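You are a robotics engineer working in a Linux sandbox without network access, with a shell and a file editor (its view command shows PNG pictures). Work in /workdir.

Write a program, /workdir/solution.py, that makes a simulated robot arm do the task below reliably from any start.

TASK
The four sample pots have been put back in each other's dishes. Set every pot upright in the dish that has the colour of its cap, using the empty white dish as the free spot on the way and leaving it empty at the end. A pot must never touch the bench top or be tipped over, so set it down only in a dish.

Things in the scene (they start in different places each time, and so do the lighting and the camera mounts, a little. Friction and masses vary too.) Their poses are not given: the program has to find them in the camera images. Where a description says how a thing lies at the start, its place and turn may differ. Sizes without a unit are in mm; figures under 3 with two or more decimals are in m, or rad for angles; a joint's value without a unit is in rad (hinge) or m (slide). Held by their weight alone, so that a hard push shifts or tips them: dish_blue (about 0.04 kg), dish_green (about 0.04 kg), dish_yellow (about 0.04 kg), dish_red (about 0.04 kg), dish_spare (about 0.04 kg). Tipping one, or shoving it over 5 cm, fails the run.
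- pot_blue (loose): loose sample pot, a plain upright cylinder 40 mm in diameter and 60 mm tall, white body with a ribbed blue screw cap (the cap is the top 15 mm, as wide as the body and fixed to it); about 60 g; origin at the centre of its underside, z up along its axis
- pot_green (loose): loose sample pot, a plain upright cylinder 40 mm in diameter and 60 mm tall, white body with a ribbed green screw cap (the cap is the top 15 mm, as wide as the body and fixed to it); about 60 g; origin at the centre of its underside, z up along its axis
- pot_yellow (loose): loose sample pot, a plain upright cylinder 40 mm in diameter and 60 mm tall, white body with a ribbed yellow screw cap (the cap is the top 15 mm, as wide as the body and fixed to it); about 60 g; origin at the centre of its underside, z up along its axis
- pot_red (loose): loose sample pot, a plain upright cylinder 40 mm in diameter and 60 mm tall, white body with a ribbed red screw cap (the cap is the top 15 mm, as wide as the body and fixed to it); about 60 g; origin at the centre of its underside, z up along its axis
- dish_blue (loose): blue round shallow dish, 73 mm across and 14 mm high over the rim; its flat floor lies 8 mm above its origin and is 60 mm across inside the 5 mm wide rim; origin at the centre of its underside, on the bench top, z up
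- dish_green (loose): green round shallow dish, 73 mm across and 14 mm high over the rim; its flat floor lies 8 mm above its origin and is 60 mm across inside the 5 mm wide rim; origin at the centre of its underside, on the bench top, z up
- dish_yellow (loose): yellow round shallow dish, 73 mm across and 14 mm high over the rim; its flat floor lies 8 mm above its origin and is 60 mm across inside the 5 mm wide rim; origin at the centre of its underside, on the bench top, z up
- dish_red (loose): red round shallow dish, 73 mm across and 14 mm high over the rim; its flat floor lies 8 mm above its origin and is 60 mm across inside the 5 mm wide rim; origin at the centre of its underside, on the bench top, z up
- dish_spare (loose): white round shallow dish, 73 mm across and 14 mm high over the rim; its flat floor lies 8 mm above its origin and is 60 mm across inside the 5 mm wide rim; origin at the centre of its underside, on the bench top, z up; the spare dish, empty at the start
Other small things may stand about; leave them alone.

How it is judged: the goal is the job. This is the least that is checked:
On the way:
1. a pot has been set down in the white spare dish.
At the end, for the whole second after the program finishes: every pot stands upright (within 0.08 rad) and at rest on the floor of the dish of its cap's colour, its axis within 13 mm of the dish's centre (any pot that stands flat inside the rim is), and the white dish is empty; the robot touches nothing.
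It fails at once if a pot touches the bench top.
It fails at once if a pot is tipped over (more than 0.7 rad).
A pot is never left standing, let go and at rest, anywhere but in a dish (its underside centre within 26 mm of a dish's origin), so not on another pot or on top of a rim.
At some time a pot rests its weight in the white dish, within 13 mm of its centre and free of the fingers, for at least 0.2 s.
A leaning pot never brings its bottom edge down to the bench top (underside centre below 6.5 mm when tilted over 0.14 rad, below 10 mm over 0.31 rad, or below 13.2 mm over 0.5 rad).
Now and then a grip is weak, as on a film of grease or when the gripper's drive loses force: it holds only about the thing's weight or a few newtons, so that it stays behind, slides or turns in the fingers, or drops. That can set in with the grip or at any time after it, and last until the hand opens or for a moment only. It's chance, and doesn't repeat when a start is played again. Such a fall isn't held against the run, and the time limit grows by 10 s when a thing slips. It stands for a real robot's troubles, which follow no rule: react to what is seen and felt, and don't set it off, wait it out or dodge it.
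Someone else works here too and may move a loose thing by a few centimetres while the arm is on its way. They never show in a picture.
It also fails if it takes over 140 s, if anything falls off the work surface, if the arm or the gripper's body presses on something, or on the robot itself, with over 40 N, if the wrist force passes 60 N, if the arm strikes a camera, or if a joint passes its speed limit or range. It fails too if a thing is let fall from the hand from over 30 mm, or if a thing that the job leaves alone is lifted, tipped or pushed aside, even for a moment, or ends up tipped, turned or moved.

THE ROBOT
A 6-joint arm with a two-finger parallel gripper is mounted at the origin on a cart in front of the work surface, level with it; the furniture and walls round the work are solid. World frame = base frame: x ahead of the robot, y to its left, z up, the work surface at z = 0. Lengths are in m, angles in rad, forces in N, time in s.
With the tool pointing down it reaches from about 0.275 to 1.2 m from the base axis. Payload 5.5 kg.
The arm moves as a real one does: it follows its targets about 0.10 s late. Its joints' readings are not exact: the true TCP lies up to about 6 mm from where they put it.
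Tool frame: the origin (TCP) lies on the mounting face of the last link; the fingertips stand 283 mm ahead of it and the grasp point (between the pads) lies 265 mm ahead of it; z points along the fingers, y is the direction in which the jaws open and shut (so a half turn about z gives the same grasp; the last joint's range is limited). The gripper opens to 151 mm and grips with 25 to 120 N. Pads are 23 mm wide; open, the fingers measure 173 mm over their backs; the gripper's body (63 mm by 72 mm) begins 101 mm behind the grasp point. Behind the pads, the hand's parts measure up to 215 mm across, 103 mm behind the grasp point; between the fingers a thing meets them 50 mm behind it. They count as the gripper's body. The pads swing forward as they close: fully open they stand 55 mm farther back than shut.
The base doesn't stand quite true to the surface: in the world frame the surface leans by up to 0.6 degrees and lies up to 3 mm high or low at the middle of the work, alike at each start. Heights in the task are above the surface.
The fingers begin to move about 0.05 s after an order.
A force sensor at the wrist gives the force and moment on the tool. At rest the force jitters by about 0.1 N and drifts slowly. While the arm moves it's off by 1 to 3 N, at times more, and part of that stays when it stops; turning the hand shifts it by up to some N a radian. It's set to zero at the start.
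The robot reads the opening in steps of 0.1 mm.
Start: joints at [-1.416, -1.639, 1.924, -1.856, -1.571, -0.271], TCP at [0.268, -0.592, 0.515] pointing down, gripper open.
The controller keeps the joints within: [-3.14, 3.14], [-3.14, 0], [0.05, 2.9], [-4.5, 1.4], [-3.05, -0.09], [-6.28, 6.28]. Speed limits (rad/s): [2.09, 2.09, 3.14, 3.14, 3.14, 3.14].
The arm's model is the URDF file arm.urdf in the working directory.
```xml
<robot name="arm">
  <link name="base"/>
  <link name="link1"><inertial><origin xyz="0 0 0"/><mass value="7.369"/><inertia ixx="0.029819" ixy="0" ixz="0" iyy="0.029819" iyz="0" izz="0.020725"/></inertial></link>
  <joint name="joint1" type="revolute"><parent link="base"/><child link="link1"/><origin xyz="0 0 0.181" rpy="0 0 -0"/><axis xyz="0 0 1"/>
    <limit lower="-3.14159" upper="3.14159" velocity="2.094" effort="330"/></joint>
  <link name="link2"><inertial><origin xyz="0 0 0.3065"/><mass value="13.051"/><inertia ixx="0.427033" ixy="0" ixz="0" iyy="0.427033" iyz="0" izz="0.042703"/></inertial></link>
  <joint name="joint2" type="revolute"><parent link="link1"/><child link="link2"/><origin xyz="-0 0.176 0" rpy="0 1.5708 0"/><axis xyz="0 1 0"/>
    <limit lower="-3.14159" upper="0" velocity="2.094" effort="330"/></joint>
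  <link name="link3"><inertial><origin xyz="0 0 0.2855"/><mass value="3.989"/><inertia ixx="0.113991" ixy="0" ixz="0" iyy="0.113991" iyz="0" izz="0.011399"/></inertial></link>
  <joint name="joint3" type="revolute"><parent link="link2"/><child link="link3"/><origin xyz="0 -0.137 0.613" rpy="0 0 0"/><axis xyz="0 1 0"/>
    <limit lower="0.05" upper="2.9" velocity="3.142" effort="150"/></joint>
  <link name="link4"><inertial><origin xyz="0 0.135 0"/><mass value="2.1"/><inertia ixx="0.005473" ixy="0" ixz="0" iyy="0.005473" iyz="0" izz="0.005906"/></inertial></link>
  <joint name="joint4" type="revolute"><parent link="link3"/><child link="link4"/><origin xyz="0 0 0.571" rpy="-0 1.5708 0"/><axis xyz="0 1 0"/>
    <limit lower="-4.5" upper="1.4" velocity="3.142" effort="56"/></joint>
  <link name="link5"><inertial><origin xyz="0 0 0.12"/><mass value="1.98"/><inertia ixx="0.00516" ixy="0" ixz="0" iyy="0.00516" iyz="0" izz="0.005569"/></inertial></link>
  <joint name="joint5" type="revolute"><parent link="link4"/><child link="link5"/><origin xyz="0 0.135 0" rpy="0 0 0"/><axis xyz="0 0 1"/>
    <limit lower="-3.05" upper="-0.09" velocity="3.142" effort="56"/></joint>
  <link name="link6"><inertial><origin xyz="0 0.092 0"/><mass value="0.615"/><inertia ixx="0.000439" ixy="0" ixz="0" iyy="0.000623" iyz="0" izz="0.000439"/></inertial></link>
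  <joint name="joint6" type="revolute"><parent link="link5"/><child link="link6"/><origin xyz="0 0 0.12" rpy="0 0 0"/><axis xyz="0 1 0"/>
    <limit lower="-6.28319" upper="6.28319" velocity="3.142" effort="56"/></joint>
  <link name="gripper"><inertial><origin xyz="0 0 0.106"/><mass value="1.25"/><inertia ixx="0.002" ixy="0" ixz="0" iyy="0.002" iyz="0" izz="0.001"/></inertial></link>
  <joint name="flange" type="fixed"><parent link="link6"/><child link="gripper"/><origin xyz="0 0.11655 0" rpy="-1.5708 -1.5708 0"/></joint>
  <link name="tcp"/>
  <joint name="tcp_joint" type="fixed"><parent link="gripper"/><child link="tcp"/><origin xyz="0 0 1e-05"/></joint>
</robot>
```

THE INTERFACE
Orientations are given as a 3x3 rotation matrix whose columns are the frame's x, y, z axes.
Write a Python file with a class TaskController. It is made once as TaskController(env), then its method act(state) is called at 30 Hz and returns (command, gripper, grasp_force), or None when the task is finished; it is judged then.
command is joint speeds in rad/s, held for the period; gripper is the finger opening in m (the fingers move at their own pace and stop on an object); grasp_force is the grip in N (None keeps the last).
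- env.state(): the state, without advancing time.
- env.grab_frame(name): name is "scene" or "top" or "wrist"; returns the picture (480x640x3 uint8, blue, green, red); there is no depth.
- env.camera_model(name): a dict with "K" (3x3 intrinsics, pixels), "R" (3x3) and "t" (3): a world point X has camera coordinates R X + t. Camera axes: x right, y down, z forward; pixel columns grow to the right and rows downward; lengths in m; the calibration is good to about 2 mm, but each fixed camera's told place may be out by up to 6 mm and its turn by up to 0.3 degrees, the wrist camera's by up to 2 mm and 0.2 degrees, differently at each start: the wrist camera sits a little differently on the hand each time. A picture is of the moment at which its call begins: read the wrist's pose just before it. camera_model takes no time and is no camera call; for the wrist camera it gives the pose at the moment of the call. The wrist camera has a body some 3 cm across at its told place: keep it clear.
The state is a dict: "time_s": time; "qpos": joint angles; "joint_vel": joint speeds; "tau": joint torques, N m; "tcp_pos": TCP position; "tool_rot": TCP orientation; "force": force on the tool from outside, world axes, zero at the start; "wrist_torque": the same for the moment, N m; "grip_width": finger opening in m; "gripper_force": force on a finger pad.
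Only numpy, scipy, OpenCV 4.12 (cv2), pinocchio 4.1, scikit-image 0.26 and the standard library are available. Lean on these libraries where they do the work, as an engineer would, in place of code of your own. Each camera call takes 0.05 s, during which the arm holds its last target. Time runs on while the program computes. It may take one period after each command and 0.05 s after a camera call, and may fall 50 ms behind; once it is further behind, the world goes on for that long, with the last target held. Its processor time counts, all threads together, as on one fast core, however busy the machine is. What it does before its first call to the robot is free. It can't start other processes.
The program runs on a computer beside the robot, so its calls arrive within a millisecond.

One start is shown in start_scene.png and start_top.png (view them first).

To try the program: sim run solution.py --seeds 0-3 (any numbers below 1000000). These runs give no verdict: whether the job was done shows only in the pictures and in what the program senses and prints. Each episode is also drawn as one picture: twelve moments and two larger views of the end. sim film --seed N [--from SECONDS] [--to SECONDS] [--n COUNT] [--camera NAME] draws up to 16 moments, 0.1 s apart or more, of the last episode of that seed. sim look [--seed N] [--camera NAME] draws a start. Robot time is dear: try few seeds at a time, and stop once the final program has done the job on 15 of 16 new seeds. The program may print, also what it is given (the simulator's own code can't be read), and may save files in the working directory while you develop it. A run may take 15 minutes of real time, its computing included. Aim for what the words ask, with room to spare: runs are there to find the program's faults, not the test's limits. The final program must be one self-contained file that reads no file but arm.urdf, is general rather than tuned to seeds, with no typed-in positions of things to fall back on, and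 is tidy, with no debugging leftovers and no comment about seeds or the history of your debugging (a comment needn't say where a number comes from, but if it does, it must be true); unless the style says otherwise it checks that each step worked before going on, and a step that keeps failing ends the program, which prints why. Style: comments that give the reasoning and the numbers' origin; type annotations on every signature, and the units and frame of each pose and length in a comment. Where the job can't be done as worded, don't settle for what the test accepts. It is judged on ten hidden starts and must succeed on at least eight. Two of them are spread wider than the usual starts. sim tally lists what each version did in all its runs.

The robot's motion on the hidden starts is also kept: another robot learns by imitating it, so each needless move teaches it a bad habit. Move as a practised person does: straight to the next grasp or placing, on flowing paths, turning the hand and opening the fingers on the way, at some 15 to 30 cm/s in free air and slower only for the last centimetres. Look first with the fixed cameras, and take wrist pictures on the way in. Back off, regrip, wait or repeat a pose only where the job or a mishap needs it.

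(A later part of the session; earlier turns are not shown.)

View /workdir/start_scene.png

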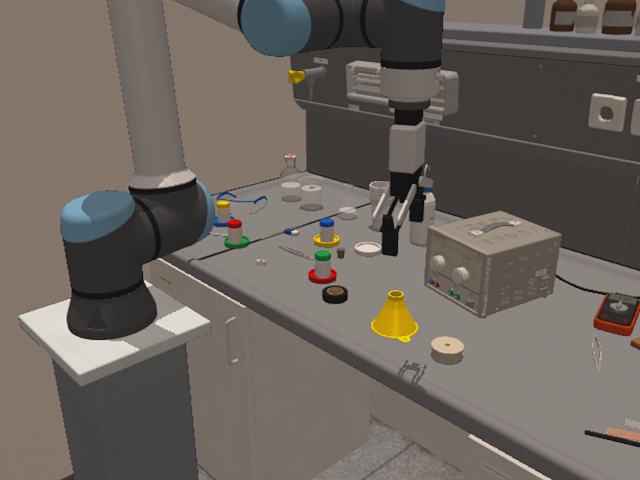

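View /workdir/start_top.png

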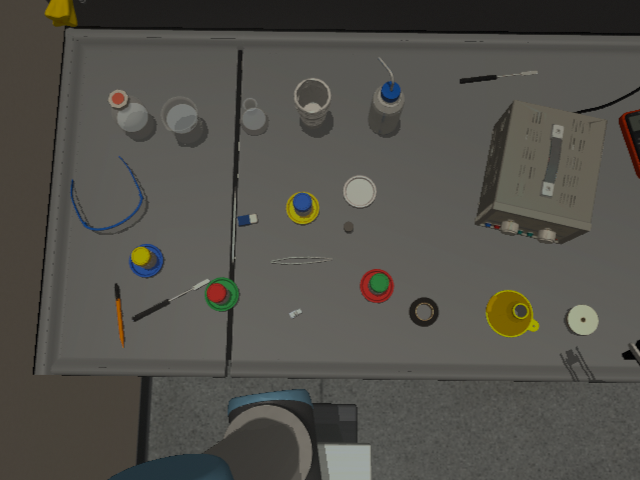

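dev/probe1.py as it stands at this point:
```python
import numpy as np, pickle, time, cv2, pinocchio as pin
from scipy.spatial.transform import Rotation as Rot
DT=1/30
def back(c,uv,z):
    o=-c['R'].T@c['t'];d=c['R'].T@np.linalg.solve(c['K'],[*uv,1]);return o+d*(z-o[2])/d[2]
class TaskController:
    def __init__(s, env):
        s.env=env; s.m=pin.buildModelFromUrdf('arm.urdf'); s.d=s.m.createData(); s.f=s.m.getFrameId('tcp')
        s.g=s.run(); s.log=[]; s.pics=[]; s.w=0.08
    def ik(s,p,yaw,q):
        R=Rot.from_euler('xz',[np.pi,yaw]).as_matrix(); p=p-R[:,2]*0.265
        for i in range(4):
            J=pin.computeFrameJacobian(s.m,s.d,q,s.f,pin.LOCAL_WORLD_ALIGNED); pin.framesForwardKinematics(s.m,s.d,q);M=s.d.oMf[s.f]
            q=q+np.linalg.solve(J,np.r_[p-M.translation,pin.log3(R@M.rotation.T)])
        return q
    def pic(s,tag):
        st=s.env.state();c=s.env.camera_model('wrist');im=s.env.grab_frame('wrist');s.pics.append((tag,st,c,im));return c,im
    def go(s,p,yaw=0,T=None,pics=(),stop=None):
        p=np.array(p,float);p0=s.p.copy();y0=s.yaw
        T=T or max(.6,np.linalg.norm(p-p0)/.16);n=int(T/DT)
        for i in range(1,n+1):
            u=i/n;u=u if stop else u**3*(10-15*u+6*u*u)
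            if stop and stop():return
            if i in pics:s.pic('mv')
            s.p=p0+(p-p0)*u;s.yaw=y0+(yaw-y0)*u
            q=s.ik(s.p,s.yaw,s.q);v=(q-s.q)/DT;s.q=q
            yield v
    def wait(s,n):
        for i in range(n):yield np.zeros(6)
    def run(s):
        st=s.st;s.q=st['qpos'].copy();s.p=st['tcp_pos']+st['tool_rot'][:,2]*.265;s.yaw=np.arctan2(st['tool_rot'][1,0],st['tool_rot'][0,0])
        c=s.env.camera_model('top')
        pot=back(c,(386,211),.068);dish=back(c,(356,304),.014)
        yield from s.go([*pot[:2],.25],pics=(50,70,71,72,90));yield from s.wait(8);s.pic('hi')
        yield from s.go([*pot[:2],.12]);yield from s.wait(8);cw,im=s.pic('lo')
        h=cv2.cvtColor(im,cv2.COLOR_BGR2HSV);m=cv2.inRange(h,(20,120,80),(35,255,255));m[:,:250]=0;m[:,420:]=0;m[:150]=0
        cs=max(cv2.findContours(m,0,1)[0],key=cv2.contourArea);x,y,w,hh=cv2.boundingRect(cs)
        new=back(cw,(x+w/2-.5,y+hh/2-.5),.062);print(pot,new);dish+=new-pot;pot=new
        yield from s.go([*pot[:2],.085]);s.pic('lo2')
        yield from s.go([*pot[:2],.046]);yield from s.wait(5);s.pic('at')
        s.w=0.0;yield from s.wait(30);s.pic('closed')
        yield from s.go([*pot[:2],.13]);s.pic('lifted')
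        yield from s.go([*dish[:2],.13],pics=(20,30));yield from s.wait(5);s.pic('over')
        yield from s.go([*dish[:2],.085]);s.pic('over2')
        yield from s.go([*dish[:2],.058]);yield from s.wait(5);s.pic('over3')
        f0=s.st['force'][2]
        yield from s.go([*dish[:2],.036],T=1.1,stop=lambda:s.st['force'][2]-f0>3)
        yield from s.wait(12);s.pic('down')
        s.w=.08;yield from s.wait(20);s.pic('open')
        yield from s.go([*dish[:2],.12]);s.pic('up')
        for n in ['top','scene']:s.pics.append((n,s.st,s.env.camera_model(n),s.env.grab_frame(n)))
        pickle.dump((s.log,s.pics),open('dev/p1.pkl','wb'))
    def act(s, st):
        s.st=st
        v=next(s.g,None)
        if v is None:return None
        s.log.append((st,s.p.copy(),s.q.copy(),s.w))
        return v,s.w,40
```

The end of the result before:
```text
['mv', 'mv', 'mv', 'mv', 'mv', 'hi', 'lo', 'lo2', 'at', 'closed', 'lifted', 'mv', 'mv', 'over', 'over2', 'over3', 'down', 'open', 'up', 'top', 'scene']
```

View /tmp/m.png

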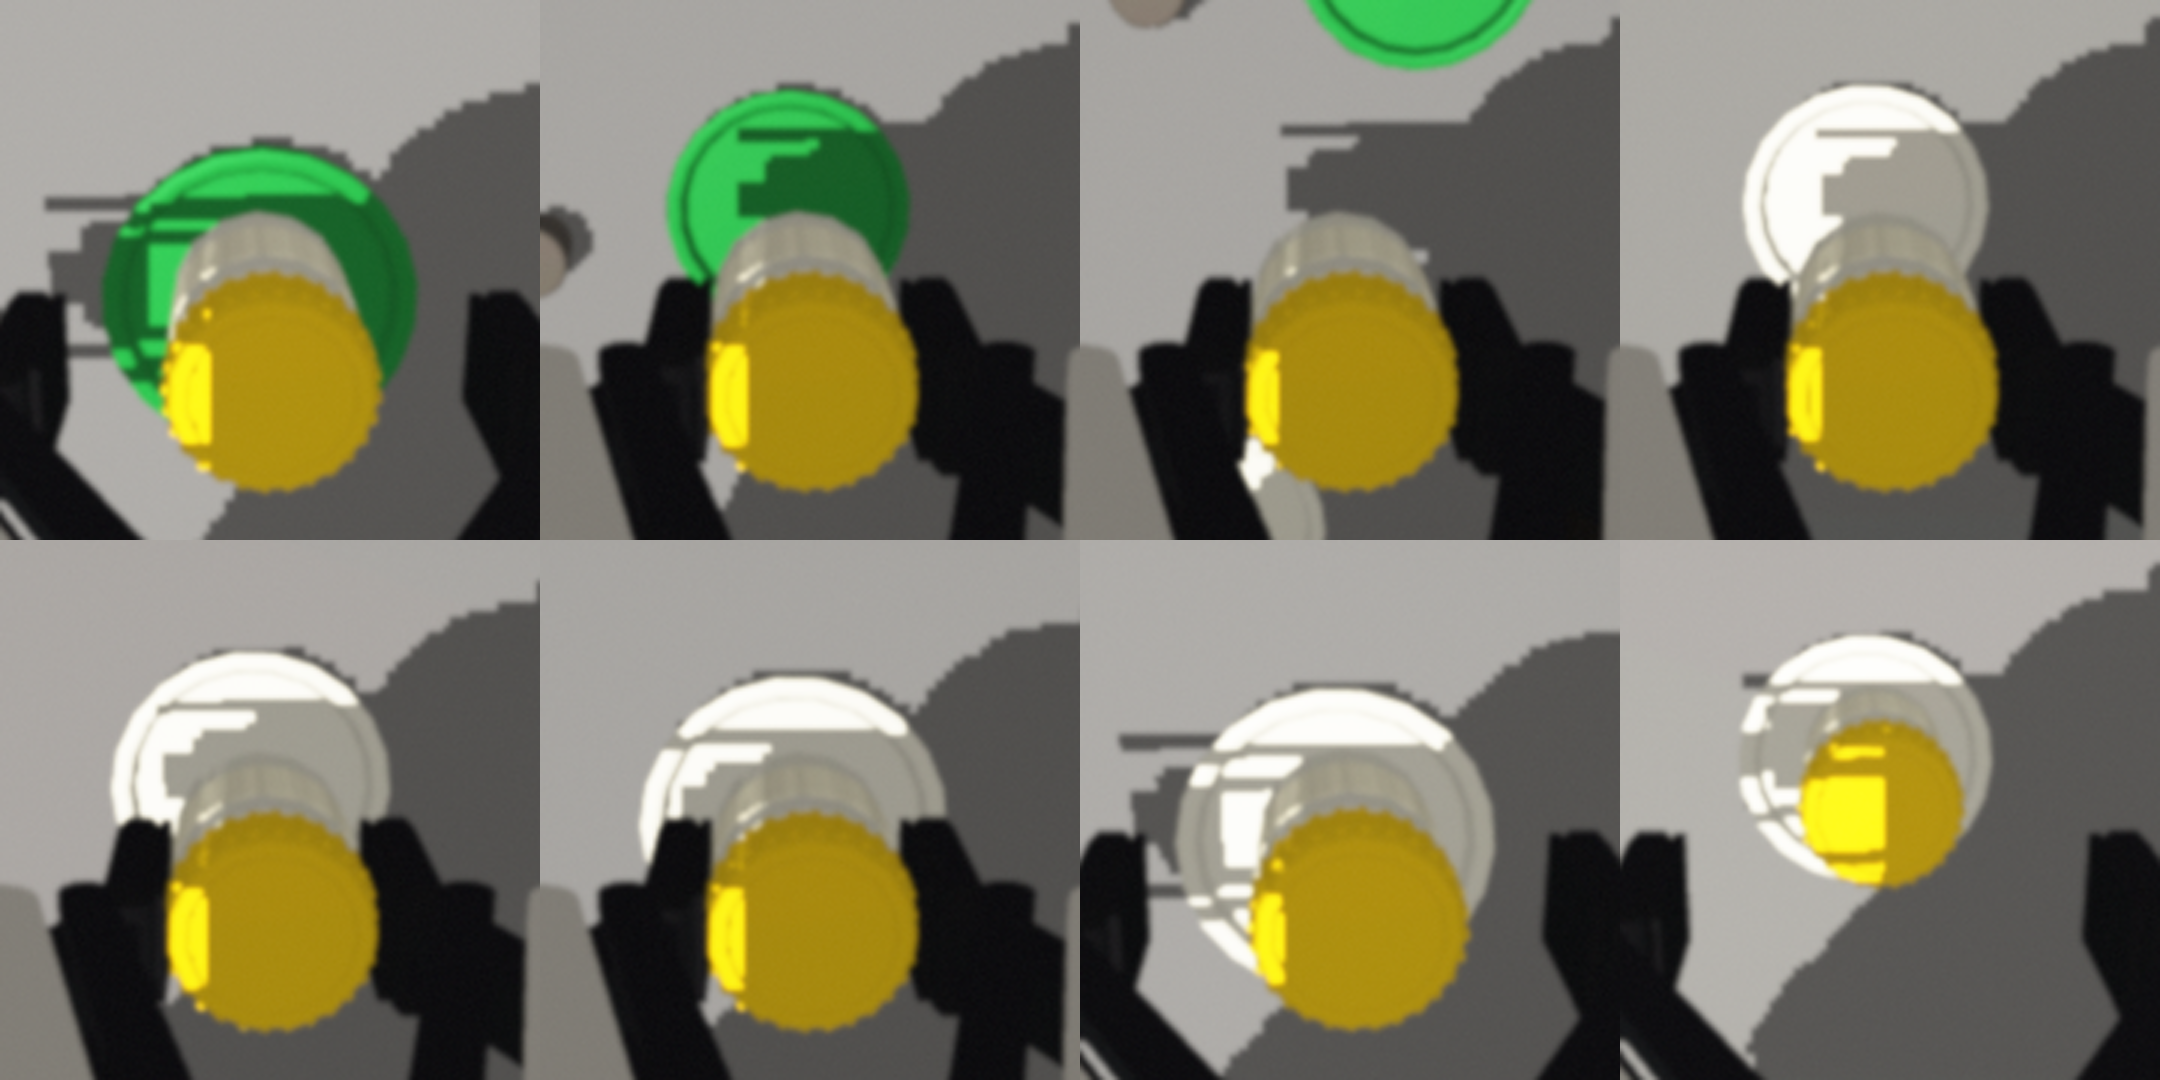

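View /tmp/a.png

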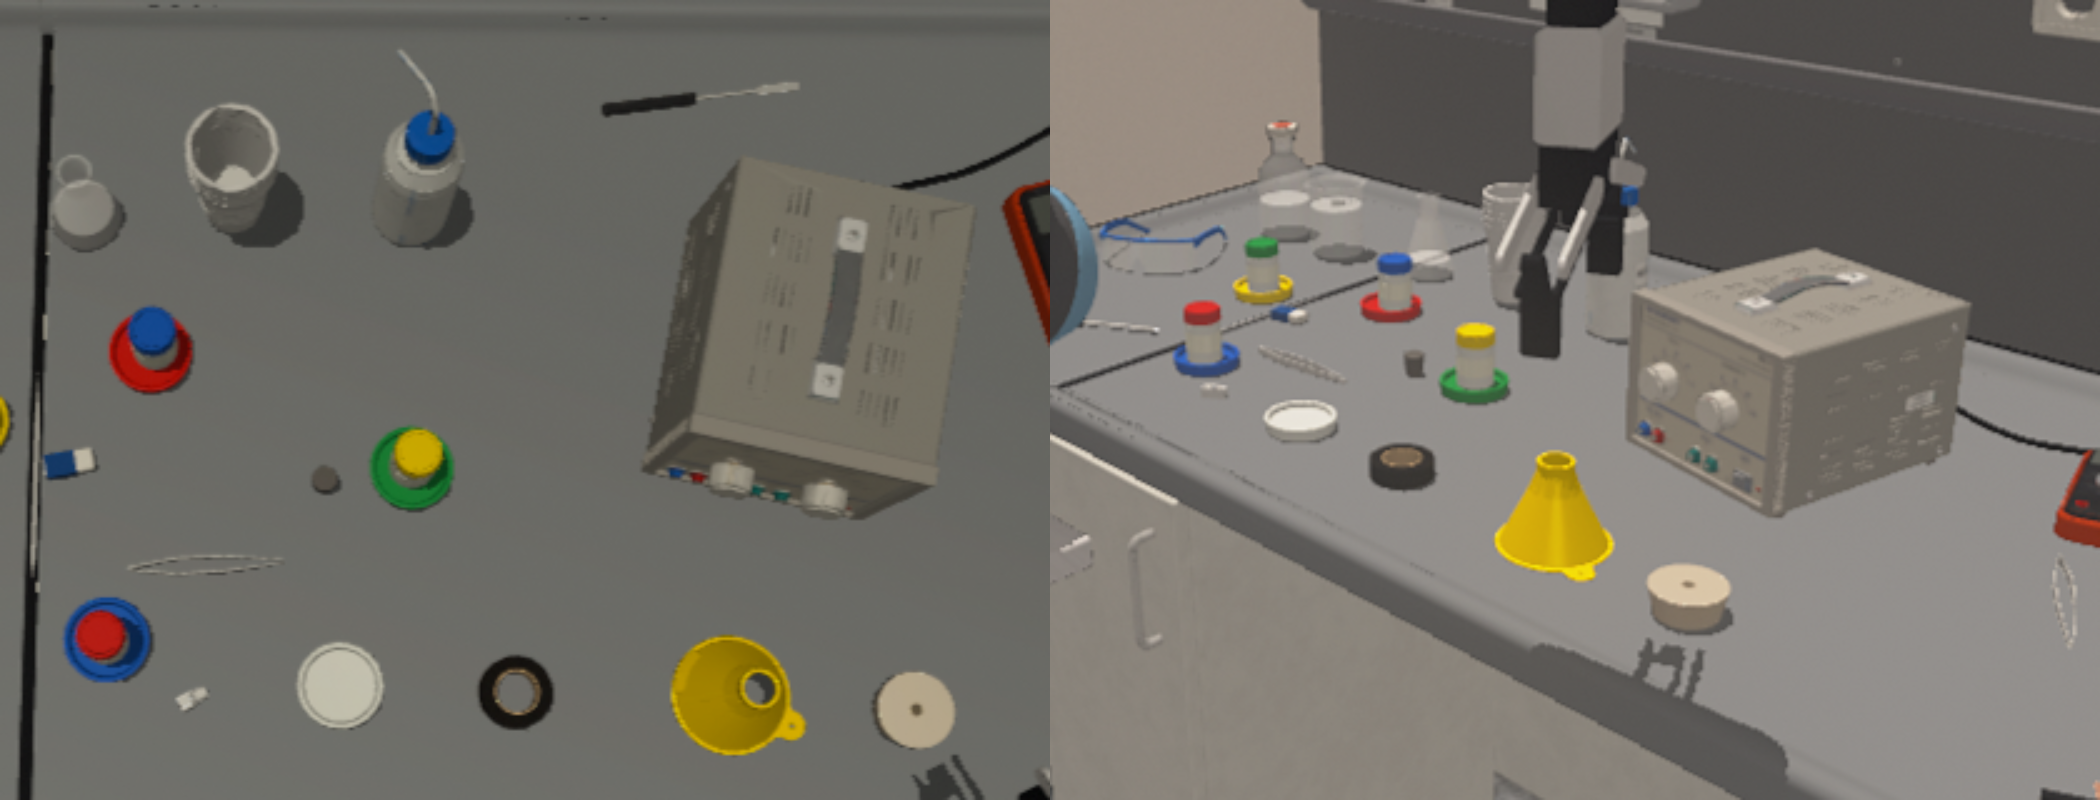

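```bash
cd /workdir; cat > dev/part1.py <<'E'
"""Sort four sample pots into the dishes of their caps' colours, by way of the spare white dish.

The top camera gives the layout. On the way in to each grasp or placing the wrist camera measures
the cap or dish again, which removes the calibration errors and follows things that were moved.
A pot is set down by feel, and watched while it is carried.

Units are m, rad, s and N. Positions are in the world (base) frame unless a comment says otherwise.
The position of a pot is the centre of its cap's top, that of a dish the centre of its rim's top.
A pose of the hand is (x, y, z, yaw): the grasp point, with the fingers pointing straight down and
the tool's x axis at the angle yaw from the world's.
"""
from __future__ import annotations

import itertools
from dataclasses import dataclass
from typing import Any, Generator, Optional

import cv2
import numpy as np
import pinocchio as pin
from scipy.optimize import least_squares
from scipy.spatial.transform import Rotation
from skimage.feature import peak_local_max

Array = np.ndarray
Steps = Generator[Array, None, Any]  # a stretch of the job: yields joint speeds in rad/s, one set a period

COLOURS = ("blue", "green", "yellow", "red")
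SPARE = "white"

# Sizes from the task sheet, m.
POT_HEIGHT = 0.060
POT_RADIUS = 0.020
DISH_FLOOR = 0.008       # above the bench
DISH_HEIGHT = 0.014
DISH_PLAY = 0.010        # a 40 mm pot on a 60 mm floor
GRASP_REACH = 0.265      # grasp point, along the tool's z axis
TIP_REACH = 0.283        # fingertips when shut, along the tool's z axis


@dataclass(frozen=True)
class Disc:
    """An upright coloured cylinder, as the cameras see it."""
    radius: float     # m
    thickness: float  # m


CAP = Disc(POT_RADIUS, 0.015)
DISH = Disc(0.035, DISH_HEIGHT)  # the 30 mm floor and the 5 mm rim


# ---------------------------------------------------------------------------------------------
# Seeing
# ---------------------------------------------------------------------------------------------

RAY_ANGLES = np.linspace(0.0, 2 * np.pi, 72, endpoint=False)
NORMALS = np.column_stack([np.cos(RAY_ANGLES), np.sin(RAY_ANGLES)])  # outward, round a circle in world x, y


class View:
    """A picture with its camera, and the part of it that the robot's own hand does not hide."""

    def __init__(self, image: Array, camera: dict[str, Array]) -> None:
        self.image = image
        self.matrix = camera["K"] @ np.column_stack([camera["R"], camera["t"]])  # world (m) to pixels
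        self.eye = -camera["R"].T @ camera["t"]  # m, world
        self.focal = float(camera["K"][0, 0])    # pixels
        self.free = np.full(image.shape[:2], 255, np.uint8)

    def project(self, points: Array) -> Array:
        """Pixels (column, row) of world points (m)."""
        seen = points @ self.matrix[:, :3].T + self.matrix[:, 3]
        return seen[..., :2] / np.maximum(seen[..., 2:], 1e-3)

    def hide(self, points: Array) -> None:
        """Mark the convex body with these corners (m, world) as being in the way."""
        cv2.fillConvexPoly(self.free, cv2.convexHull(np.round(self.project(points)).astype(np.int32)), 0)

    def sample(self, points: Array) -> tuple[Array, Array]:
        """Colours at a 2-D array of world points (m), and which of these points are in sight."""
        pixels = self.project(points).astype(np.float32)
        return (cv2.remap(self.image, pixels, None, cv2.INTER_LINEAR).astype(np.float32),
                cv2.remap(self.free, pixels, None, cv2.INTER_LINEAR) == 255)

    def plan(self, corner: Array, cells: int, step: float) -> tuple[Array, Array]:
        """As sample, on a level square grid: cell [i, j] lies at corner + step * (j, i, 0) (m, world)."""
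        grid = np.array([[step, 0, corner[0]], [0, step, corner[1]], [0, 0, corner[2]], [0, 0, 1]])
        image, free = (cv2.warpPerspective(source, self.matrix @ grid, (cells, cells),
                                           flags=cv2.INTER_LINEAR | cv2.WARP_INVERSE_MAP)
                       for source in (self.image, self.free))
        return image.astype(np.float32), free == 255

    def outline(self, top: Array, disc: Disc) -> Array:
        """Points (m, world) of a disc's silhouette: its lower edge on the camera's side, else its upper."""
        near = NORMALS @ (self.eye - top)[:2] > disc.radius
        return np.column_stack([top[:2] + disc.radius * NORMALS, top[2] - disc.thickness * near])

    def share_in_sight(self, top: Array, disc: Disc) -> float:
        """The share of the silhouette of a disc at top (m, world) that the picture would show."""
        return float(self.sample(self.outline(top, disc)[None])[1].mean())


def colour_fields(image: Array, colour: str) -> tuple[Array, Array]:
    """Two measures of how much each pixel is of a colour, both falling at such a thing's outline.

    The first hardly changes in shadow, and tells whether an edge is the thing's. The second is
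    linear in the pixel values, so its steepest fall lies on the edge however blurred that is.
    """
    blue, green, red = image[..., 0], image[..., 1], image[..., 2]
    if colour == SPARE:
        # White differs from the grey bench by a ratio of brightness, the same in light and shadow.
        grey = np.minimum(np.minimum(blue, green), red)
        return 2.0 * np.log(grey + 10.0), grey
    if colour == "yellow":
        excess = np.minimum(red, green) - blue - 0.5 * np.abs(red - green)
    elif colour == "red":
        excess = red - np.maximum(green, blue)
    elif colour == "green":
        excess = green - np.maximum(red, blue)
    else:
        excess = blue - np.maximum(red, green)
    # Grey things under tinted light stay below the ramp; the 15 keeps noise in black out.
    purity = excess / (np.maximum(np.maximum(blue, green), red) + 15.0)
    low = 0.25 if colour in ("yellow", "red") else 0.14
    return np.clip((purity - low) / 0.15, 0.0, 1.0), excess


@dataclass
class Sighting:
    top: Array      # m, world
    support: float  # share of the whole silhouette that was seen where the fit puts it
    visible: float  # share of the whole silhouette that is in sight


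def fit_disc(view: View, colour: str, disc: Disc, guess: Array, height_doubt: float) -> Optional[Sighting]:
    """Fit a disc's silhouette to the edges within a few mm of where guess (m, world) puts it.

    The height follows from the apparent size, held to the guess by height_doubt (m).
    """
    top = guess.copy()
    pixel = float(np.linalg.norm(view.eye - guess)) / view.focal  # m that one pixel spans at the disc
    step = pixel / 2
    side = 4  # samples: two pixels to either side clear the blur of an edge
    for window in (0.004 + pixel, 2.5 * pixel):
        count = int(window / step) + side
        radial = step * np.arange(-count, count + 1)
        outline = view.outline(top, disc)
        outward = np.column_stack([NORMALS, np.zeros(len(NORMALS))])
        image, free = view.sample(outline[:, None] + radial[:, None] * outward[:, None])
        belongs, level = colour_fields(image, colour)
        inner, outer = np.s_[:, :-2 * side], np.s_[:, 2 * side:]
        open_view = free[inner] & free[outer]
        is_edge = open_view & (belongs[inner] - belongs[outer] > 0.3)
        fall = np.maximum(-np.gradient(level, axis=1)[:, side:-side], 0.0) * is_edge
        rays = fall.max(axis=1) > 0
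        if rays.sum() < 12:
            return None
        # The edge is the centre of weight of the fall round its steepest sample.
        fall = fall[rays]
        fall = fall * (np.abs(np.arange(fall.shape[1]) - fall.argmax(axis=1)[:, None]) <= side)
        fall = np.maximum(fall - 0.4 * fall.max(axis=1, keepdims=True), 0.0)
        offset = fall @ radial[side:-side] / fall.sum(axis=1)
        # Raising the disc moves each outline point, in its own plane, away from the camera.
        sight = outline[rays] - view.eye
        spread = -np.sum(NORMALS[rays] * sight[:, :2], axis=1) / sight[:, 2]
        prior = pixel / height_doubt
        design = np.vstack([np.column_stack([NORMALS[rays], spread]), [0.0, 0.0, prior]])
        wanted = np.append(offset, prior * (guess[2] - top[2]))
        fit = least_squares(lambda move: design @ move - wanted, np.zeros(3), lambda move: design.copy(),
                            loss="cauchy", f_scale=pixel, x_scale=0.001, max_nfev=10)
        top = top + fit.x
    on_outline = np.abs(fit.fun[:-1]) < max(0.001, 0.7 * pixel)
    return Sighting(top, on_outline.sum() / len(NORMALS), float(open_view[:, count - side].mean()))


def find_discs(view: View, colour: str, disc: Disc, guess: Array, reach: float, height_doubt: float,
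               tries: int) -> list[Sighting]:
    """Discs of a colour within reach (m, along x and y) of guess (m, world), best supported first.

    Edges vote for the centre of a circle of the disc's size; the highest peaks are then fitted.
    """
    step = float(np.linalg.norm(view.eye - guess)) / view.focal * 1.2 + 0.0004
    ring = int(disc.radius / step) + 4  # cells, half the width of the voting kernel
    half = int(reach / step) + ring
    corner = guess - [half * step, half * step, disc.thickness / 2]
    image, free = view.plan(corner, 2 * half + 1, step)
    belongs = cv2.GaussianBlur(colour_fields(image, colour)[0], (0, 0), 1.0)
    slope = [cv2.Sobel(belongs, cv2.CV_32F, *order, scale=1 / 8) for order in ((1, 0), (0, 1))]
    # Faint and strong edges count almost alike, so that a shadow's border cannot outvote a rim.
    weight = cv2.erode(free.astype(np.uint8), np.ones((3, 3))) / (cv2.magnitude(*slope) + 0.06)
    along = np.mgrid[-ring:ring + 1, -ring:ring + 1][::-1].astype(np.float32)
    distance = np.hypot(*along) + 1e-6
    band = np.exp(-0.5 * (distance - disc.radius / step) ** 2)
    votes = sum(cv2.filter2D(g * weight, -1, -band * a / distance / band.sum()) for g, a in zip(slope, along))
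    found = []
    for row, column in peak_local_max(votes, min_distance=3, threshold_abs=0.08, num_peaks=tries,
                                      exclude_border=ring):
        start = np.array([corner[0] + column * step, corner[1] + row * step, guess[2]])
        found.append(fit_disc(view, colour, disc, start, height_doubt))
    return sorted((s for s in found if s is not None), key=lambda s: -s.support)
E
cat > dev/t1.py <<'E'
import pickle,time,sys;sys.path.insert(0,'dev')
from part1 import *
np.set_printoptions(precision=1,suppress=True)
log,pics=pickle.load(open('dev/p1.pkl','rb'))
for col,disc,g,idx in [('yellow',CAP,[.615,-.181,.068],range(1,10)),('green',DISH,[.615,-.181,.014],range(1,13)),('white',DISH,[.428,-.121,.014],range(12,20)),('blue',CAP,[.72,.04,.068],range(2,7)),('red',DISH,[.72,.04,.014],range(2,7)),('blue',DISH,[.45,.07,.014],range(3,15)),('red',CAP,[.45,.07,.068],range(3,15))]:
  for i in idx:
    tag,st,c,im=pics[i];v=View(im,c);t=time.time()
    r=find_discs(v,col,disc,np.array(g),.07,.02,2);t=time.time()-t
    print(col,disc.radius,tag,'%.0fms'%(t*1e3),[(s.top*1e3,round(s.support,2),round(s.visible,2)) for s in r])
E
python dev/t1.py | sed 's/np.float64//g;s/array//g'
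```

```text
yellow 0.02 mv 9ms [(([ 613.1, -176.6,   51.5]), (0.72), 1.0)]
yellow 0.02 mv 5ms [(([ 613. , -178. ,   55.7]), (0.83), 1.0)]
yellow 0.02 mv 5ms [(([ 613. , -178.6,   57.9]), (0.9), 1.0)]
yellow 0.02 mv 4ms [(([ 612.2, -180.8,   61.9]), (0.81), 1.0)]
yellow 0.02 hi 4ms [(([ 609.3, -181.1,   51.5]), (0.74), 1.0)]
yellow 0.02 lo 6ms [(([ 608.9, -181.6,   51.3]), (0.71), 1.0)]
yellow 0.02 lo2 7ms [(([ 609.3, -181.9,   54. ]), (0.79), 1.0)]
yellow 0.02 at 7ms [(([ 609. , -181.9,   55.4]), (0.88), 1.0)]
yellow 0.02 closed 7ms [(([ 609.4, -182.2,   55.4]), (0.97), 1.0)]
green 0.035 mv 6ms [(([ 612. , -181.1,   18.4]), (0.86), 1.0)]
green 0.035 mv 5ms [(([ 612.1, -181.3,   19.3]), (1.0), 1.0)]
green 0.035 mv 4ms [(([ 612.1, -181.3,   18.8]), (1.0), 1.0)]
green 0.035 mv 5ms [(([ 612.3, -180.5,   17.9]), (1.0), 1.0)]
green 0.035 hi 5ms [(([ 612.1, -180.3,   17.1]), (1.0), 1.0)]
green 0.035 lo 5ms [(([ 611.3, -180.8,   14.6]), (0.79), 1.0)]
green 0.035 lo2 6ms [(([ 611., -181.,   14.]), (0.75), 1.0)]
green 0.035 at 9ms [(([ 610.5, -181.1,   12.9]), (0.68), 1.0)]
green 0.035 closed 9ms [(([ 612. , -181. ,   20.7]), (0.49), 1.0)]
green 0.035 lifted 7ms [(([ 611.3, -180.8,   15.2]), (0.71), 1.0)]
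green 0.035 mv 5ms [(([ 611.2, -180.2,   17.1]), (1.0), 1.0)]
green 0.035 mv 6ms [(([ 611.2, -182.1,   11.1]), (0.54), 0.58)]
white 0.035 mv 9ms [(([ 429.2, -120.1,   39.9]), (0.51), 1.0), (([ 365.4, -138.5,   21.3]), (0.11), 1.0)]
white 0.035 over 8ms [(([ 425.3, -119.8,   19.8]), (0.72), 1.0), (([ 405.6, -122.7,   -2.6]), (0.19), 1.0)]
white 0.035 over2 8ms [(([ 425.3, -119.9,   21.1]), (0.56), 1.0), (([ 422.1, -123.7,  -10.8]), (0.35), 1.0)]
white 0.035 over3 9ms [(([ 425.8, -120.2,   25.1]), (0.53), 1.0), (([ 349.2, -128.2,   -1.4]), (0.21), 1.0)]
white 0.035 down 10ms [(([ 424.9, -120.4,   21. ]), (0.49), 1.0), (([ 386.2, -133.8,    7.1]), (0.24), 1.0)]
white 0.035 open 9ms [(([ 424. , -120.4,   15.6]), (0.64), 1.0), (([ 363.7, -133.8,   19.9]), (0.17), 1.0)]
white 0.035 up 9ms [(([348.1, -83.6, -31.6]), (0.32), 1.0), (([343.7, -93.8, -21.5]), (0.22), 1.0)]
white 0.035 top 6ms [(([396.6, -70.7,  17. ]), (0.08), 1.0), (([375.9, -95.8,  17. ]), (0.08), 1.0)]
blue 0.02 mv 5ms [(([715.9,  38.7,  70.7]), (0.44), 0.49)]
blue 0.02 mv 4ms [(([718. ,  46.5,  59.3]), (0.5), 0.54)]
blue 0.02 mv 4ms [(([716.9,  49.3,  49.9]), (0.94), 1.0)]
blue 0.02 hi 4ms [(([716.6,  48.9,  49.7]), (0.93), 1.0)]
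blue 0.02 lo 5ms [(([715.8,  40.4,  67. ]), (0.46), 0.47)]
red 0.035 mv 5ms [(([713.3,  47.7,  11.5]), (0.68), 0.81)]
red 0.035 mv 5ms [(([713.3,  47.7,  11.4]), (0.68), 1.0)]
red 0.035 mv 5ms [(([712.5,  46.8,  12.9]), (0.74), 1.0)]
red 0.035 hi 5ms [(([712.4,  46.7,  13.2]), (0.75), 1.0)]
red 0.035 lo 6ms [(([712.1,  46.3,  12. ]), (0.72), 0.79)]
blue 0.035 mv 5ms [(([461.1,  79.1,  13.9]), (0.68), 1.0)]
blue 0.035 mv 5ms [(([460.3,  78.7,  13.6]), (0.69), 1.0)]
blue 0.035 hi 5ms [(([460.1,  78.7,  13.6]), (0.68), 1.0)]
blue 0.035 lo 5ms [(([460. ,  78.3,  13.4]), (0.72), 1.0)]
blue 0.035 lo2 7ms [(([460. ,  78.2,  13.4]), (0.75), 1.0), (([458.8,  79.4,  12.3]), (0.72), 1.0)]
blue 0.035 at 7ms [(([459. ,  78.9,  12.5]), (0.58), 0.65), (([459. ,  79.1,  12.5]), (0.54), 0.62)]
blue 0.035 closed 5ms [(([458.9,  79. ,  12.5]), (0.58), 0.64)]
blue 0.035 lifted 5ms [(([460. ,  78.4,  13.5]), (0.69), 1.0)]
blue 0.035 mv 5ms [(([460.2,  77.9,  13.5]), (0.69), 1.0)]
blue 0.035 mv 7ms [(([460.7,  77.4,  14. ]), (0.72), 1.0)]
blue 0.035 over 6ms [(([461. ,  77. ,  14.6]), (0.74), 1.0)]
blue 0.035 over2 6ms [(([460.9,  77.1,  14. ]), (0.76), 1.0)]
red 0.02 mv 5ms [(([450.8,  96. ,  46.6]), (0.92), 1.0)]
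red 0.02 mv 5ms [(([449.8,  89.7,  50.2]), (0.94), 1.0)]
red 0.02 hi 5ms [(([448.7,  90. ,  48.9]), (0.97), 1.0)]
red 0.02 lo 7ms [(([446.8,  91. ,  53.3]), (0.97), 1.0), (([446.5,  91.2,  53.1]), (0.94), 1.0)]
red 0.02 lo2 7ms [(([446.9,  90.6,  55.3]), (0.6), 0.6), (([447.1,  90.3,  55.5]), (0.56), 0.56)]
red 0.02 at 2ms []
red 0.02 closed 2ms []
red 0.02 lifted 7ms [(([446.8,  90.8,  53.1]), (0.97), 1.0), (([446.3,  91.3,  52.6]), (0.96), 1.0)]
red 0.02 mv 7ms [(([451.3,  88.6,  53.2]), (0.97), 1.0), (([451.3,  88.7,  53.2]), (0.96), 1.0)]
red 0.02 mv 5ms [(([456.5,  85.3,  55.2]), (0.96), 1.0)]
red 0.02 over 5ms [(([458. ,  84. ,  56.3]), (0.99), 1.0)]
red 0.02 over2 5ms [(([457.9,  83.9,  58.2]), (0.65), 0.65)]
```

```bash
cd /workdir; cat > dev/t2.py <<'E'
import pickle,time,sys;sys.path.insert(0,'dev')
from part1 import *
np.set_printoptions(precision=1,suppress=True)
log,pics=pickle.load(open('dev/p1.pkl','rb'))
def run(disc,sets):
  out=[]
  for col,g,idx in sets:
    T=[];S=[]
    for i in idx:
      tag,st,c,im=pics[i];v=View(im,c)
      r=find_discs(v,col,disc,np.array(g),.03,.05,1)[0]
      r=fit_disc(v,col,disc,r.top,.05)
      T.append(r.top*1e3);S.append(r.support)
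    out.append(f'{col} {np.mean(T,0)} sd {np.std(T,0)} {np.mean(S):.2f}')
  print(disc,*out,sep=' | ')
for r in (.0185,.019,.0195,.02):
  for th in (.011,.013,.015):
    run(Disc(r,th),[('yellow',[.615,-.181,.068],range(1,9)),('red',[.45,.08,.068],[3,4,5,6,10,11,12,13])])
for r in (.0345,.035,.0355,.036):
  for th in (.008,.011,.014):
    run(Disc(r,th),[('green',[.615,-.181,.014],[1,2,3,4,5,6,7,8,10,11]),('blue',[.46,.08,.014],[3,4,5,6,10,11,12,13])])
E
python dev/t2.py
```

```text
Disc(radius=0.0185, thickness=0.011) | yellow [ 616.7 -182.7   83.6] sd [1.5 2.4 6.9] 0.90 | red [472.7  60.3  87.7] sd [5.3 2.6 3.8] 0.97
Disc(radius=0.0185, thickness=0.013) | yellow [ 616.1 -182.5   81.2] sd [1.2 1.9 7.2] 0.84 | red [467.5  67.1  80. ] sd [2.9 1.  2.6] 0.98
Disc(radius=0.0185, thickness=0.015) | yellow [ 615.4 -182.2   78.7] sd [1.1 1.5 7.6] 0.79 | red [462.1  74.1  72. ] sd [1.3 1.5 2.3] 0.95
Disc(radius=0.019, thickness=0.011) | yellow [ 615.3 -182.    75.5] sd [0.8 1.2 5. ] 0.89 | red [468.9  65.4  81. ] sd [3.9 1.9 2.6] 0.97
Disc(radius=0.019, thickness=0.013) | yellow [ 614.6 -181.7   73. ] sd [0.7 0.8 5.3] 0.84 | red [463.8  72.2  73.3] sd [1.5 0.4 1.3] 0.98
Disc(radius=0.019, thickness=0.015) | yellow [ 613.9 -181.5   70.7] sd [0.9 0.5 5.8] 0.79 | red [458.5  79.2  65.4] sd [1.5 1.9 1.7] 0.96
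Disc(radius=0.0195, thickness=0.011) | yellow [ 613.8 -181.2   67.4] sd [0.5 0.2 3.3] 0.89 | red [465.2  70.6  74.3] sd [2.5 1.4 1.7] 0.96
Disc(radius=0.0195, thickness=0.013) | yellow [ 613.1 -181.    65.1] sd [0.7 0.5 3.6] 0.84 | red [460.   77.4  66.6] sd [0.4 1.  0.8] 0.98
Disc(radius=0.0195, thickness=0.015) | yellow [ 612.4 -180.8   62.7] sd [1.2 0.9 4.2] 0.79 | red [454.8  84.3  58.7] sd [2.6 2.6 2.1] 0.96
Disc(radius=0.02, thickness=0.011) | yellow [ 612.4 -180.5   59.5] sd [0.9 1.1 2.1] 0.88 | red [461.5  75.7  67.6] sd [1.4 1.4 1.6] 0.95
Disc(radius=0.02, thickness=0.013) | yellow [ 611.7 -180.2   57.1] sd [1.3 1.5 2.7] 0.83 | red [456.3  82.6  59.9] sd [1.5 1.9 1.8] 0.98
Disc(radius=0.02, thickness=0.015) | yellow [ 611.  -180.1   54.7] sd [1.9 1.9 3.3] 0.78 | red [451.1  89.5  52. ] sd [3.9 3.4 3.1] 0.97
Disc(radius=0.0345, thickness=0.008) | green [ 613.1 -181.3   23.4] sd [0.8 1.3 3.4] 0.88 | blue [469.6  65.9  28.9] sd [3.9 2.5 2.8] 0.62
Disc(radius=0.0345, thickness=0.011) | green [ 612.8 -181.2   22.6] sd [0.7 1.1 3.2] 0.89 | blue [466.3  70.3  24.1] sd [2.3 1.3 1.7] 0.69
Disc(radius=0.0345, thickness=0.014) | green [ 612.4 -181.1   21.7] sd [0.6 1.  3.1] 0.88 | blue [462.8  75.   18.6] sd [0.6 0.3 0.8] 0.71
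Disc(radius=0.035, thickness=0.008) | green [ 612.3 -181.    18.3] sd [0.5 0.7 2.4] 0.88 | blue [467.3  69.2  24. ] sd [3.1 2.1 2.3] 0.61
Disc(radius=0.035, thickness=0.011) | green [ 611.9 -180.9   17.4] sd [0.5 0.5 2.2] 0.89 | blue [464.   73.5  19.2] sd [1.5 0.9 1.1] 0.68
Disc(radius=0.035, thickness=0.014) | green [ 611.6 -180.8   16.5] sd [0.6 0.4 2.1] 0.88 | blue [460.4  78.2  13.8] sd [0.4 0.7 0.3] 0.71
Disc(radius=0.0355, thickness=0.008) | green [ 611.4 -180.7   13.1] sd [0.5 0.2 1.3] 0.88 | blue [464.9  72.4  19.1] sd [2.3 1.8 2. ] 0.60
Disc(radius=0.0355, thickness=0.011) | green [ 611.1 -180.7   12.3] sd [0.7 0.3 1.2] 0.89 | blue [461.7  76.7  14.3] sd [0.7 0.8 0.9] 0.68
Disc(radius=0.0355, thickness=0.014) | green [ 610.7 -180.6   11.4] sd [0.9 0.5 1.2] 0.88 | blue [458.1  81.4   8.9] sd [1.3 1.2 0.9] 0.70
Disc(radius=0.036, thickness=0.008) | green [ 610.6 -180.5    7.9] sd [0.8 0.7 0.5] 0.88 | blue [462.6  75.6  14.2] sd [1.6 1.6 2. ] 0.59
Disc(radius=0.036, thickness=0.011) | green [ 610.2 -180.4    7.1] sd [1.  0.9 0.6] 0.89 | blue [459.4  79.9   9.5] sd [0.8 1.1 1.3] 0.67
Disc(radius=0.036, thickness=0.014) | green [ 609.9 -180.3    6.2] sd [1.3 1.1 0.8] 0.88 | blue [455.8  84.6   4.1] sd [2.2 1.7 1.6] 0.70
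```

```bash
cd /workdir; sed -i 's/^CAP = Disc.*/# The coloured outlines, as fitted to wrist pictures from several sides: rounded edges and the ribs\n# make them differ a little from the sizes above.\nCAP = Disc(0.0196, 0.012)/; s/^DISH = Disc.*/DISH = Disc(0.0353, 0.0125)/' dev/part1.py
cat >> dev/part1.py <<'E'


# The told heights are good to a few mm, which is better than a disc's apparent size can tell them.
KNOWN_HEIGHT = 0.0002  # m, as a height_doubt: holds the height fixed
FREE_HEIGHT = 0.05     # m, as a height_doubt: leaves it to the picture
CAP_HEIGHT = DISH_FLOOR + POT_HEIGHT  # m above the bench, for a pot in a dish


def pot_corners(top: Array, margin: float) -> Array:
    """Points (m, world) round the upright pot whose cap is at top, widened by margin (m)."""
    ring = top[:2] + (POT_RADIUS + margin) * NORMALS[::6]
    return np.vstack([np.column_stack([ring, np.full(len(ring), z)]) for z in (top[2], top[2] - POT_HEIGHT)])


def bench_in_view(view: View, height: float) -> tuple[Array, float]:
    """The middle (m, world) and half width (m) of what a downward camera shows at a height (m)."""
    axis = view.matrix[2, :3]
    distance = (height - view.eye[2]) / axis[2]
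    return view.eye + distance * axis, distance * view.image.shape[1] / 2 / view.focal


def survey(view: View) -> tuple[dict[str, Array], dict[str, Array]]:
    """Positions (m, world) of the dishes and of the pots that the top picture shows, by colour."""
    middle, reach = bench_in_view(view, DISH_HEIGHT)
    dishes, pots = {}, {}
    for colour in COLOURS:
        # The pot in a dish hides up to a third of its rim.
        found = find_discs(view, colour, DISH, middle, reach, KNOWN_HEIGHT, 3)
        if found and found[0].support > 0.45:
            dishes[colour] = found[0].top
    # Caps are sought only over the dishes: bottles have such caps too.
    for dish in dishes.values():
        over = np.array([dish[0], dish[1], CAP_HEIGHT])
        found = [(s, colour) for colour in COLOURS if colour not in pots
                 for s in find_discs(view, colour, CAP, over, 0.02, KNOWN_HEIGHT, 1)]
        if found:
            best, colour = max(found, key=lambda pair: pair[0].support)
            if best.support > 0.5:
                pots[colour] = best.top
    return dishes, pots
E
cat > dev/t3.py <<'E'
import pickle,time,sys,glob;sys.path.insert(0,'dev')
from part1 import *
np.set_printoptions(precision=2,suppress=True)
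c=pickle.load(open(glob.glob('dev/start*pkl')[0],'rb'))['top'][0]
for f in sorted(glob.glob('dev/top/*.png')):
    v=View(cv2.imread(f),c);t=time.time()
    d,p=survey(v);t=time.time()-t
    m,r=bench_in_view(v,.014)
    ds=[find_discs(v,k,DISH,m,r,KNOWN_HEIGHT,3) for k in COLOURS]
    cs=[find_discs(v,k,CAP,p[k],.02,KNOWN_HEIGHT,1)[0].support for k in p]
    off=max(min(np.linalg.norm((a-b)[:2]) for b in d.values()) for a in p.values())
    w=find_discs(v,SPARE,DISH,m,r,KNOWN_HEIGHT,6)
    print(f[8:10],len(d),len(p),'%.2fs'%t,'dish %.2f/%.2f cap %.2f off %.0f'%(min(x[0].support for x in ds),max([x[1].support for x in ds if len(x)>1 and np.linalg.norm(x[1].top-x[0].top)>.03]+[0]),min(cs),off*1e3),*['%s %.2f'%(s.top[:2],s.support) for s in w[:4]])
E
python dev/t3.py
```

```text
10 4 4 0.18s dish 0.72/0.25 cap 0.78 off 3 [ 0.7 -0.1] 0.71 [0.85 0.41] 0.53 [ 0.44 -0.57] 0.31 [ 0.81 -0.72] 0.31
11 4 4 0.18s dish 0.81/0.26 cap 0.76 off 4 [0.51 0.13] 1.00 [0.84 0.38] 0.50 [ 0.4 -0.6] 0.38 [0.43 0.19] 0.29
12 4 4 0.24s dish 0.75/0.25 cap 0.64 off 6 [ 0.46 -0.14] 0.96 [0.87 0.38] 0.47 [0.85 0.27] 0.40 [ 0.41 -0.57] 0.31
13 4 4 0.20s dish 0.86/0.24 cap 0.81 off 6 [0.64 0.21] 0.99 [0.87 0.39] 0.53 [ 0.45 -0.61] 0.35 [0.87 0.28] 0.31
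14 4 4 0.18s dish 0.82/0.35 cap 0.88 off 5 [ 0.6  -0.01] 1.00 [0.83 0.39] 0.49 [ 0.42 -0.61] 0.36 [ 0.34 -0.45] 0.28
15 4 4 0.17s dish 0.79/0.22 cap 0.67 off 3 [ 0.72 -0.13] 1.00 [0.85 0.27] 0.40 [ 0.43 -0.61] 0.36 [0.85 0.38] 0.36
16 4 4 0.18s dish 0.76/0.19 cap 0.58 off 4 [0.71 0.01] 0.92 [0.86 0.38] 0.47 [0.85 0.26] 0.44 [ 0.43 -0.6 ] 0.28
17 4 4 0.18s dish 0.75/0.24 cap 0.72 off 3 [0.46 0.21] 0.82 [0.87 0.4 ] 0.50 [0.87 0.28] 0.42 [ 0.44 -0.61] 0.33
18 4 4 0.18s dish 0.61/0.24 cap 0.74 off 4 [ 0.59 -0.3 ] 0.78 [0.85 0.37] 0.51 [0.85 0.26] 0.39 [ 0.09 -0.12] 0.36
19 4 4 0.18s dish 0.71/0.28 cap 0.64 off 4 [0.71 0.05] 0.57 [0.84 0.39] 0.49 [0.83 0.28] 0.44 [ 0.43 -0.59] 0.31
20 4 4 0.17s dish 0.82/0.22 cap 0.93 off 6 [ 0.47 -0.15] 0.93 [0.85 0.41] 0.65 [ 0.87 -0.15] 0.46 [0.87 0.13] 0.38
21 4 4 0.17s dish 0.71/0.22 cap 0.57 off 4 [ 0.46 -0.08] 1.00 [0.85 0.39] 0.53 [0.84 0.28] 0.39 [ 0.4  -0.57] 0.31
22 4 4 0.18s dish 0.74/0.32 cap 0.65 off 4 [0.61 0.04] 0.99 [0.84 0.37] 0.53 [0.83 0.26] 0.31 [ 0.4  -0.59] 0.28
23 4 4 0.18s dish 0.79/0.22 cap 0.79 off 5 [0.7  0.25] 0.96 [0.88 0.4 ] 0.56 [0.87 0.28] 0.36 [ 0.42 -0.55] 0.35
24 4 4 0.17s dish 0.81/0.22 cap 0.69 off 3 [ 0.62 -0.23] 1.00 [0.87 0.38] 0.40 [ 0.43 -0.61] 0.35 [0.87 0.27] 0.21
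25 4 4 0.18s dish 0.81/0.25 cap 0.61 off 5 [ 0.67 -0.  ] 0.85 [0.87 0.39] 0.54 [0.86 0.28] 0.42 [ 0.42 -0.57] 0.31
26 4 4 0.17s dish 0.94/0.26 cap 0.56 off 5 [ 0.46 -0.12] 1.00 [0.85 0.39] 0.53 [0.84 0.28] 0.35 [ 0.42 -0.59] 0.33
27 4 4 0.17s dish 0.88/0.22 cap 0.54 off 6 [0.64 0.27] 0.82 [0.88 0.39] 0.53 [ 0.43 -0.57] 0.32 [ 0.13 -0.05] 0.32
28 4 4 0.21s dish 0.78/0.25 cap 0.72 off 4 [ 0.54 -0.12] 1.00 [0.84 0.41] 0.36 [ 0.44 -0.58] 0.33 [ 0.86 -0.73] 0.26
29 4 4 0.20s dish 0.81/0.33 cap 0.69 off 4 [0.44 0.12] 1.00 [0.84 0.38] 0.51 [0.83 0.27] 0.43 [ 0.41 -0.6 ] 0.32
30 4 4 0.19s dish 0.78/0.25 cap 0.72 off 6 [ 0.42 -0.14] 1.00 [0.87 0.37] 0.51 [0.88 0.1 ] 0.33 [ 0.43 -0.59] 0.29
31 4 4 0.23s dish 0.79/0.24 cap 0.58 off 4 [0.48 0.2 ] 0.94 [0.86 0.39] 0.49 [ 0.43 -0.58] 0.32 [ 0.14 -0.1 ] 0.28
32 4 4 0.20s dish 0.85/0.26 cap 0.64 off 6 [ 0.69 -0.02] 0.97 [ 0.42 -0.58] 0.32 [0.85 0.29] 0.22 [0.35 0.2 ] 0.22
33 4 4 0.19s dish 0.76/0.26 cap 0.61 off 4 [ 0.65 -0.02] 0.92 [0.82 0.37] 0.50 [0.82 0.26] 0.38 [ 0.4  -0.61] 0.31
34 4 4 0.19s dish 0.83/0.28 cap 0.56 off 5 [ 0.61 -0.2 ] 1.00 [0.86 0.4 ] 0.51 [0.86 0.29] 0.43 [ 0.45 -0.6 ] 0.31
35 4 4 0.18s dish 0.85/0.24 cap 0.62 off 4 [ 0.67 -0.01] 1.00 [0.86 0.39] 0.51 [0.86 0.28] 0.36 [ 0.42 -0.59] 0.31
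36 4 4 0.18s dish 0.83/0.28 cap 0.54 off 4 [0.51 0.3 ] 0.99 [0.84 0.37] 0.50 [0.83 0.26] 0.42 [ 0.42 -0.61] 0.33
37 4 4 0.17s dish 0.82/0.25 cap 0.64 off 4 [ 0.46 -0.17] 0.99 [0.85 0.37] 0.46 [0.84 0.26] 0.36 [ 0.4  -0.59] 0.31
38 4 4 0.17s dish 0.79/0.25 cap 0.60 off 5 [0.43 0.09] 1.00 [0.84 0.37] 0.33 [ 0.41 -0.61] 0.31 [0.84 0.27] 0.22
39 4 4 0.18s dish 0.78/0.26 cap 0.75 off 5 [ 0.69 -0.14] 0.97 [0.86 0.38] 0.50 [0.86 0.26] 0.43 [ 0.45 -0.61] 0.32
40 4 4 0.16s dish 0.75/0.22 cap 0.56 off 3 [ 0.5  -0.18] 1.00 [0.85 0.25] 0.46 [0.86 0.36] 0.42 [ 0.4  -0.62] 0.32
41 4 4 0.16s dish 0.88/0.25 cap 0.62 off 5 [ 0.44 -0.15] 0.99 [0.84 0.39] 0.51 [0.83 0.27] 0.36 [ 0.4  -0.59] 0.31
42 4 4 0.17s dish 0.75/0.25 cap 0.65 off 5 [0.5  0.21] 0.97 [0.85 0.38] 0.42 [ 0.39 -0.58] 0.33 [0.84 0.27] 0.32
43 4 4 0.16s dish 0.82/0.25 cap 0.68 off 7 [0.48 0.12] 0.99 [0.86 0.39] 0.51 [ 0.44 -0.6 ] 0.32 [0.86 0.28] 0.26
44 4 4 0.16s dish 0.81/0.26 cap 0.81 off 5 [ 0.46 -0.12] 1.00 [0.85 0.38] 0.54 [ 0.43 -0.61] 0.35 [0.84 0.27] 0.26
45 4 4 0.16s dish 0.81/0.32 cap 0.72 off 5 [0.44 0.12] 1.00 [0.84 0.39] 0.53 [ 0.42 -0.59] 0.36 [0.83 0.28] 0.35
46 4 4 0.16s dish 0.79/0.22 cap 0.72 off 4 [ 0.62 -0.24] 1.00 [0.87 0.38] 0.44 [ 0.45 -0.61] 0.35 [ 0.35 -0.47] 0.31
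47 4 4 0.17s dish 0.79/0.28 cap 0.67 off 5 [ 0.54 -0.14] 1.00 [0.85 0.27] 0.42 [0.85 0.38] 0.40 [ 0.45 -0.62] 0.35
48 4 4 0.16s dish 0.82/0.25 cap 0.60 off 5 [0.46 0.22] 1.00 [0.83 0.38] 0.50 [ 0.42 -0.59] 0.31 [0.83 0.28] 0.21
49 4 4 0.16s dish 0.86/0.22 cap 0.64 off 6 [ 0.57 -0.32] 0.90 [0.86 0.36] 0.53 [0.86 0.25] 0.44 [ 0.4 -0.6] 0.32
50 4 4 0.16s dish 0.82/0.26 cap 0.71 off 6 [0.41 0.19] 0.99 [0.86 0.38] 0.53 [ 0.41 -0.59] 0.32 [0.85 0.27] 0.31
51 4 4 0.16s dish 0.78/0.24 cap 0.74 off 5 [ 0.64 -0.19] 1.00 [0.88 0.41] 0.50 [0.88 0.29] 0.33 [ 0.43 -0.57] 0.32
52 4 4 0.16s dish 0.82/0.25 cap 0.88 off 2 [0.56 0.32] 1.00 [0.85 0.39] 0.56 [ 0.42 -0.57] 0.40 [ 0.86 -0.16] 0.40
53 4 4 0.15s dish 0.79/0.22 cap 0.65 off 4 [ 0.58 -0.21] 1.00 [0.86 0.35] 0.33 [ 0.42 -0.61] 0.31 [0.86 0.25] 0.26
54 4 4 0.15s dish 0.79/0.29 cap 0.50 off 7 [ 0.52 -0.16] 1.00 [0.85 0.39] 0.50 [0.84 0.27] 0.39 [ 0.42 -0.58] 0.28
55 4 4 0.16s dish 0.82/0.28 cap 0.69 off 7 [ 0.7  -0.16] 0.96 [0.85 0.3 ] 0.49 [0.85 0.41] 0.49 [ 0.44 -0.58] 0.32
56 4 4 0.16s dish 0.79/0.28 cap 0.69 off 4 [0.69 0.11] 0.88 [0.84 0.4 ] 0.53 [ 0.85 -0.72] 0.36 [ 0.43 -0.58] 0.32
57 4 4 0.16s dish 0.75/0.28 cap 0.69 off 5 [0.65 0.19] 0.68 [0.83 0.37] 0.51 [0.83 0.25] 0.39 [ 0.41 -0.61] 0.35
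58 4 4 0.17s dish 0.83/0.26 cap 0.71 off 6 [0.4  0.24] 1.00 [0.87 0.41] 0.56 [0.86 0.3 ] 0.36 [ 0.43 -0.56] 0.31
59 4 4 0.16s dish 0.82/0.31 cap 0.72 off 4 [ 0.44 -0.14] 0.96 [0.83 0.41] 0.44 [0.83 0.29] 0.31 [ 0.42 -0.57] 0.28
60 4 4 0.15s dish 0.81/0.25 cap 0.69 off 6 [ 0.43 -0.1 ] 0.99 [0.86 0.26] 0.51 [0.86 0.37] 0.32 [ 0.42 -0.6 ] 0.32
61 4 4 0.16s dish 0.81/0.21 cap 0.68 off 3 [0.49 0.12] 1.00 [0.86 0.27] 0.46 [0.86 0.38] 0.44 [ 0.44 -0.61] 0.32
62 4 4 0.17s dish 0.81/0.26 cap 0.67 off 4 [ 0.54 -0.15] 0.97 [0.84 0.39] 0.47 [0.84 0.28] 0.33 [ 0.41 -0.6 ] 0.33
63 4 4 0.17s dish 0.86/0.24 cap 0.64 off 3 [ 0.56 -0.2 ] 0.97 [0.85 0.37] 0.53 [0.84 0.25] 0.38 [ 0.41 -0.6 ] 0.31
64 4 4 0.17s dish 0.72/0.28 cap 0.67 off 4 [ 0.54 -0.32] 1.00 [0.83 0.25] 0.43 [0.83 0.37] 0.42 [ 0.4  -0.61] 0.31
65 4 4 0.16s dish 0.99/0.26 cap 0.78 off 6 [0.66 0.01] 0.99 [0.85 0.4 ] 0.56 [0.85 0.29] 0.35 [0.86 0.13] 0.35
66 4 3 0.17s dish 0.76/0.21 cap 0.62 off 4 [0.68 0.04] 0.82 [0.85 0.38] 0.49 [0.85 0.27] 0.32 [ 0.14 -0.08] 0.18
67 4 4 0.16s dish 0.81/0.25 cap 0.54 off 5 [0.42 0.18] 1.00 [0.85 0.36] 0.46 [0.85 0.25] 0.32 [ 0.42 -0.61] 0.32
68 4 4 0.17s dish 0.76/0.28 cap 0.69 off 4 [0.66 0.04] 0.85 [0.84 0.38] 0.54 [0.83 0.27] 0.42 [ 0.39 -0.58] 0.33
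69 4 4 0.17s dish 0.81/0.29 cap 0.56 off 6 [0.67 0.25] 0.68 [0.84 0.4 ] 0.53 [ 0.42 -0.58] 0.31 [0.84 0.29] 0.26
```

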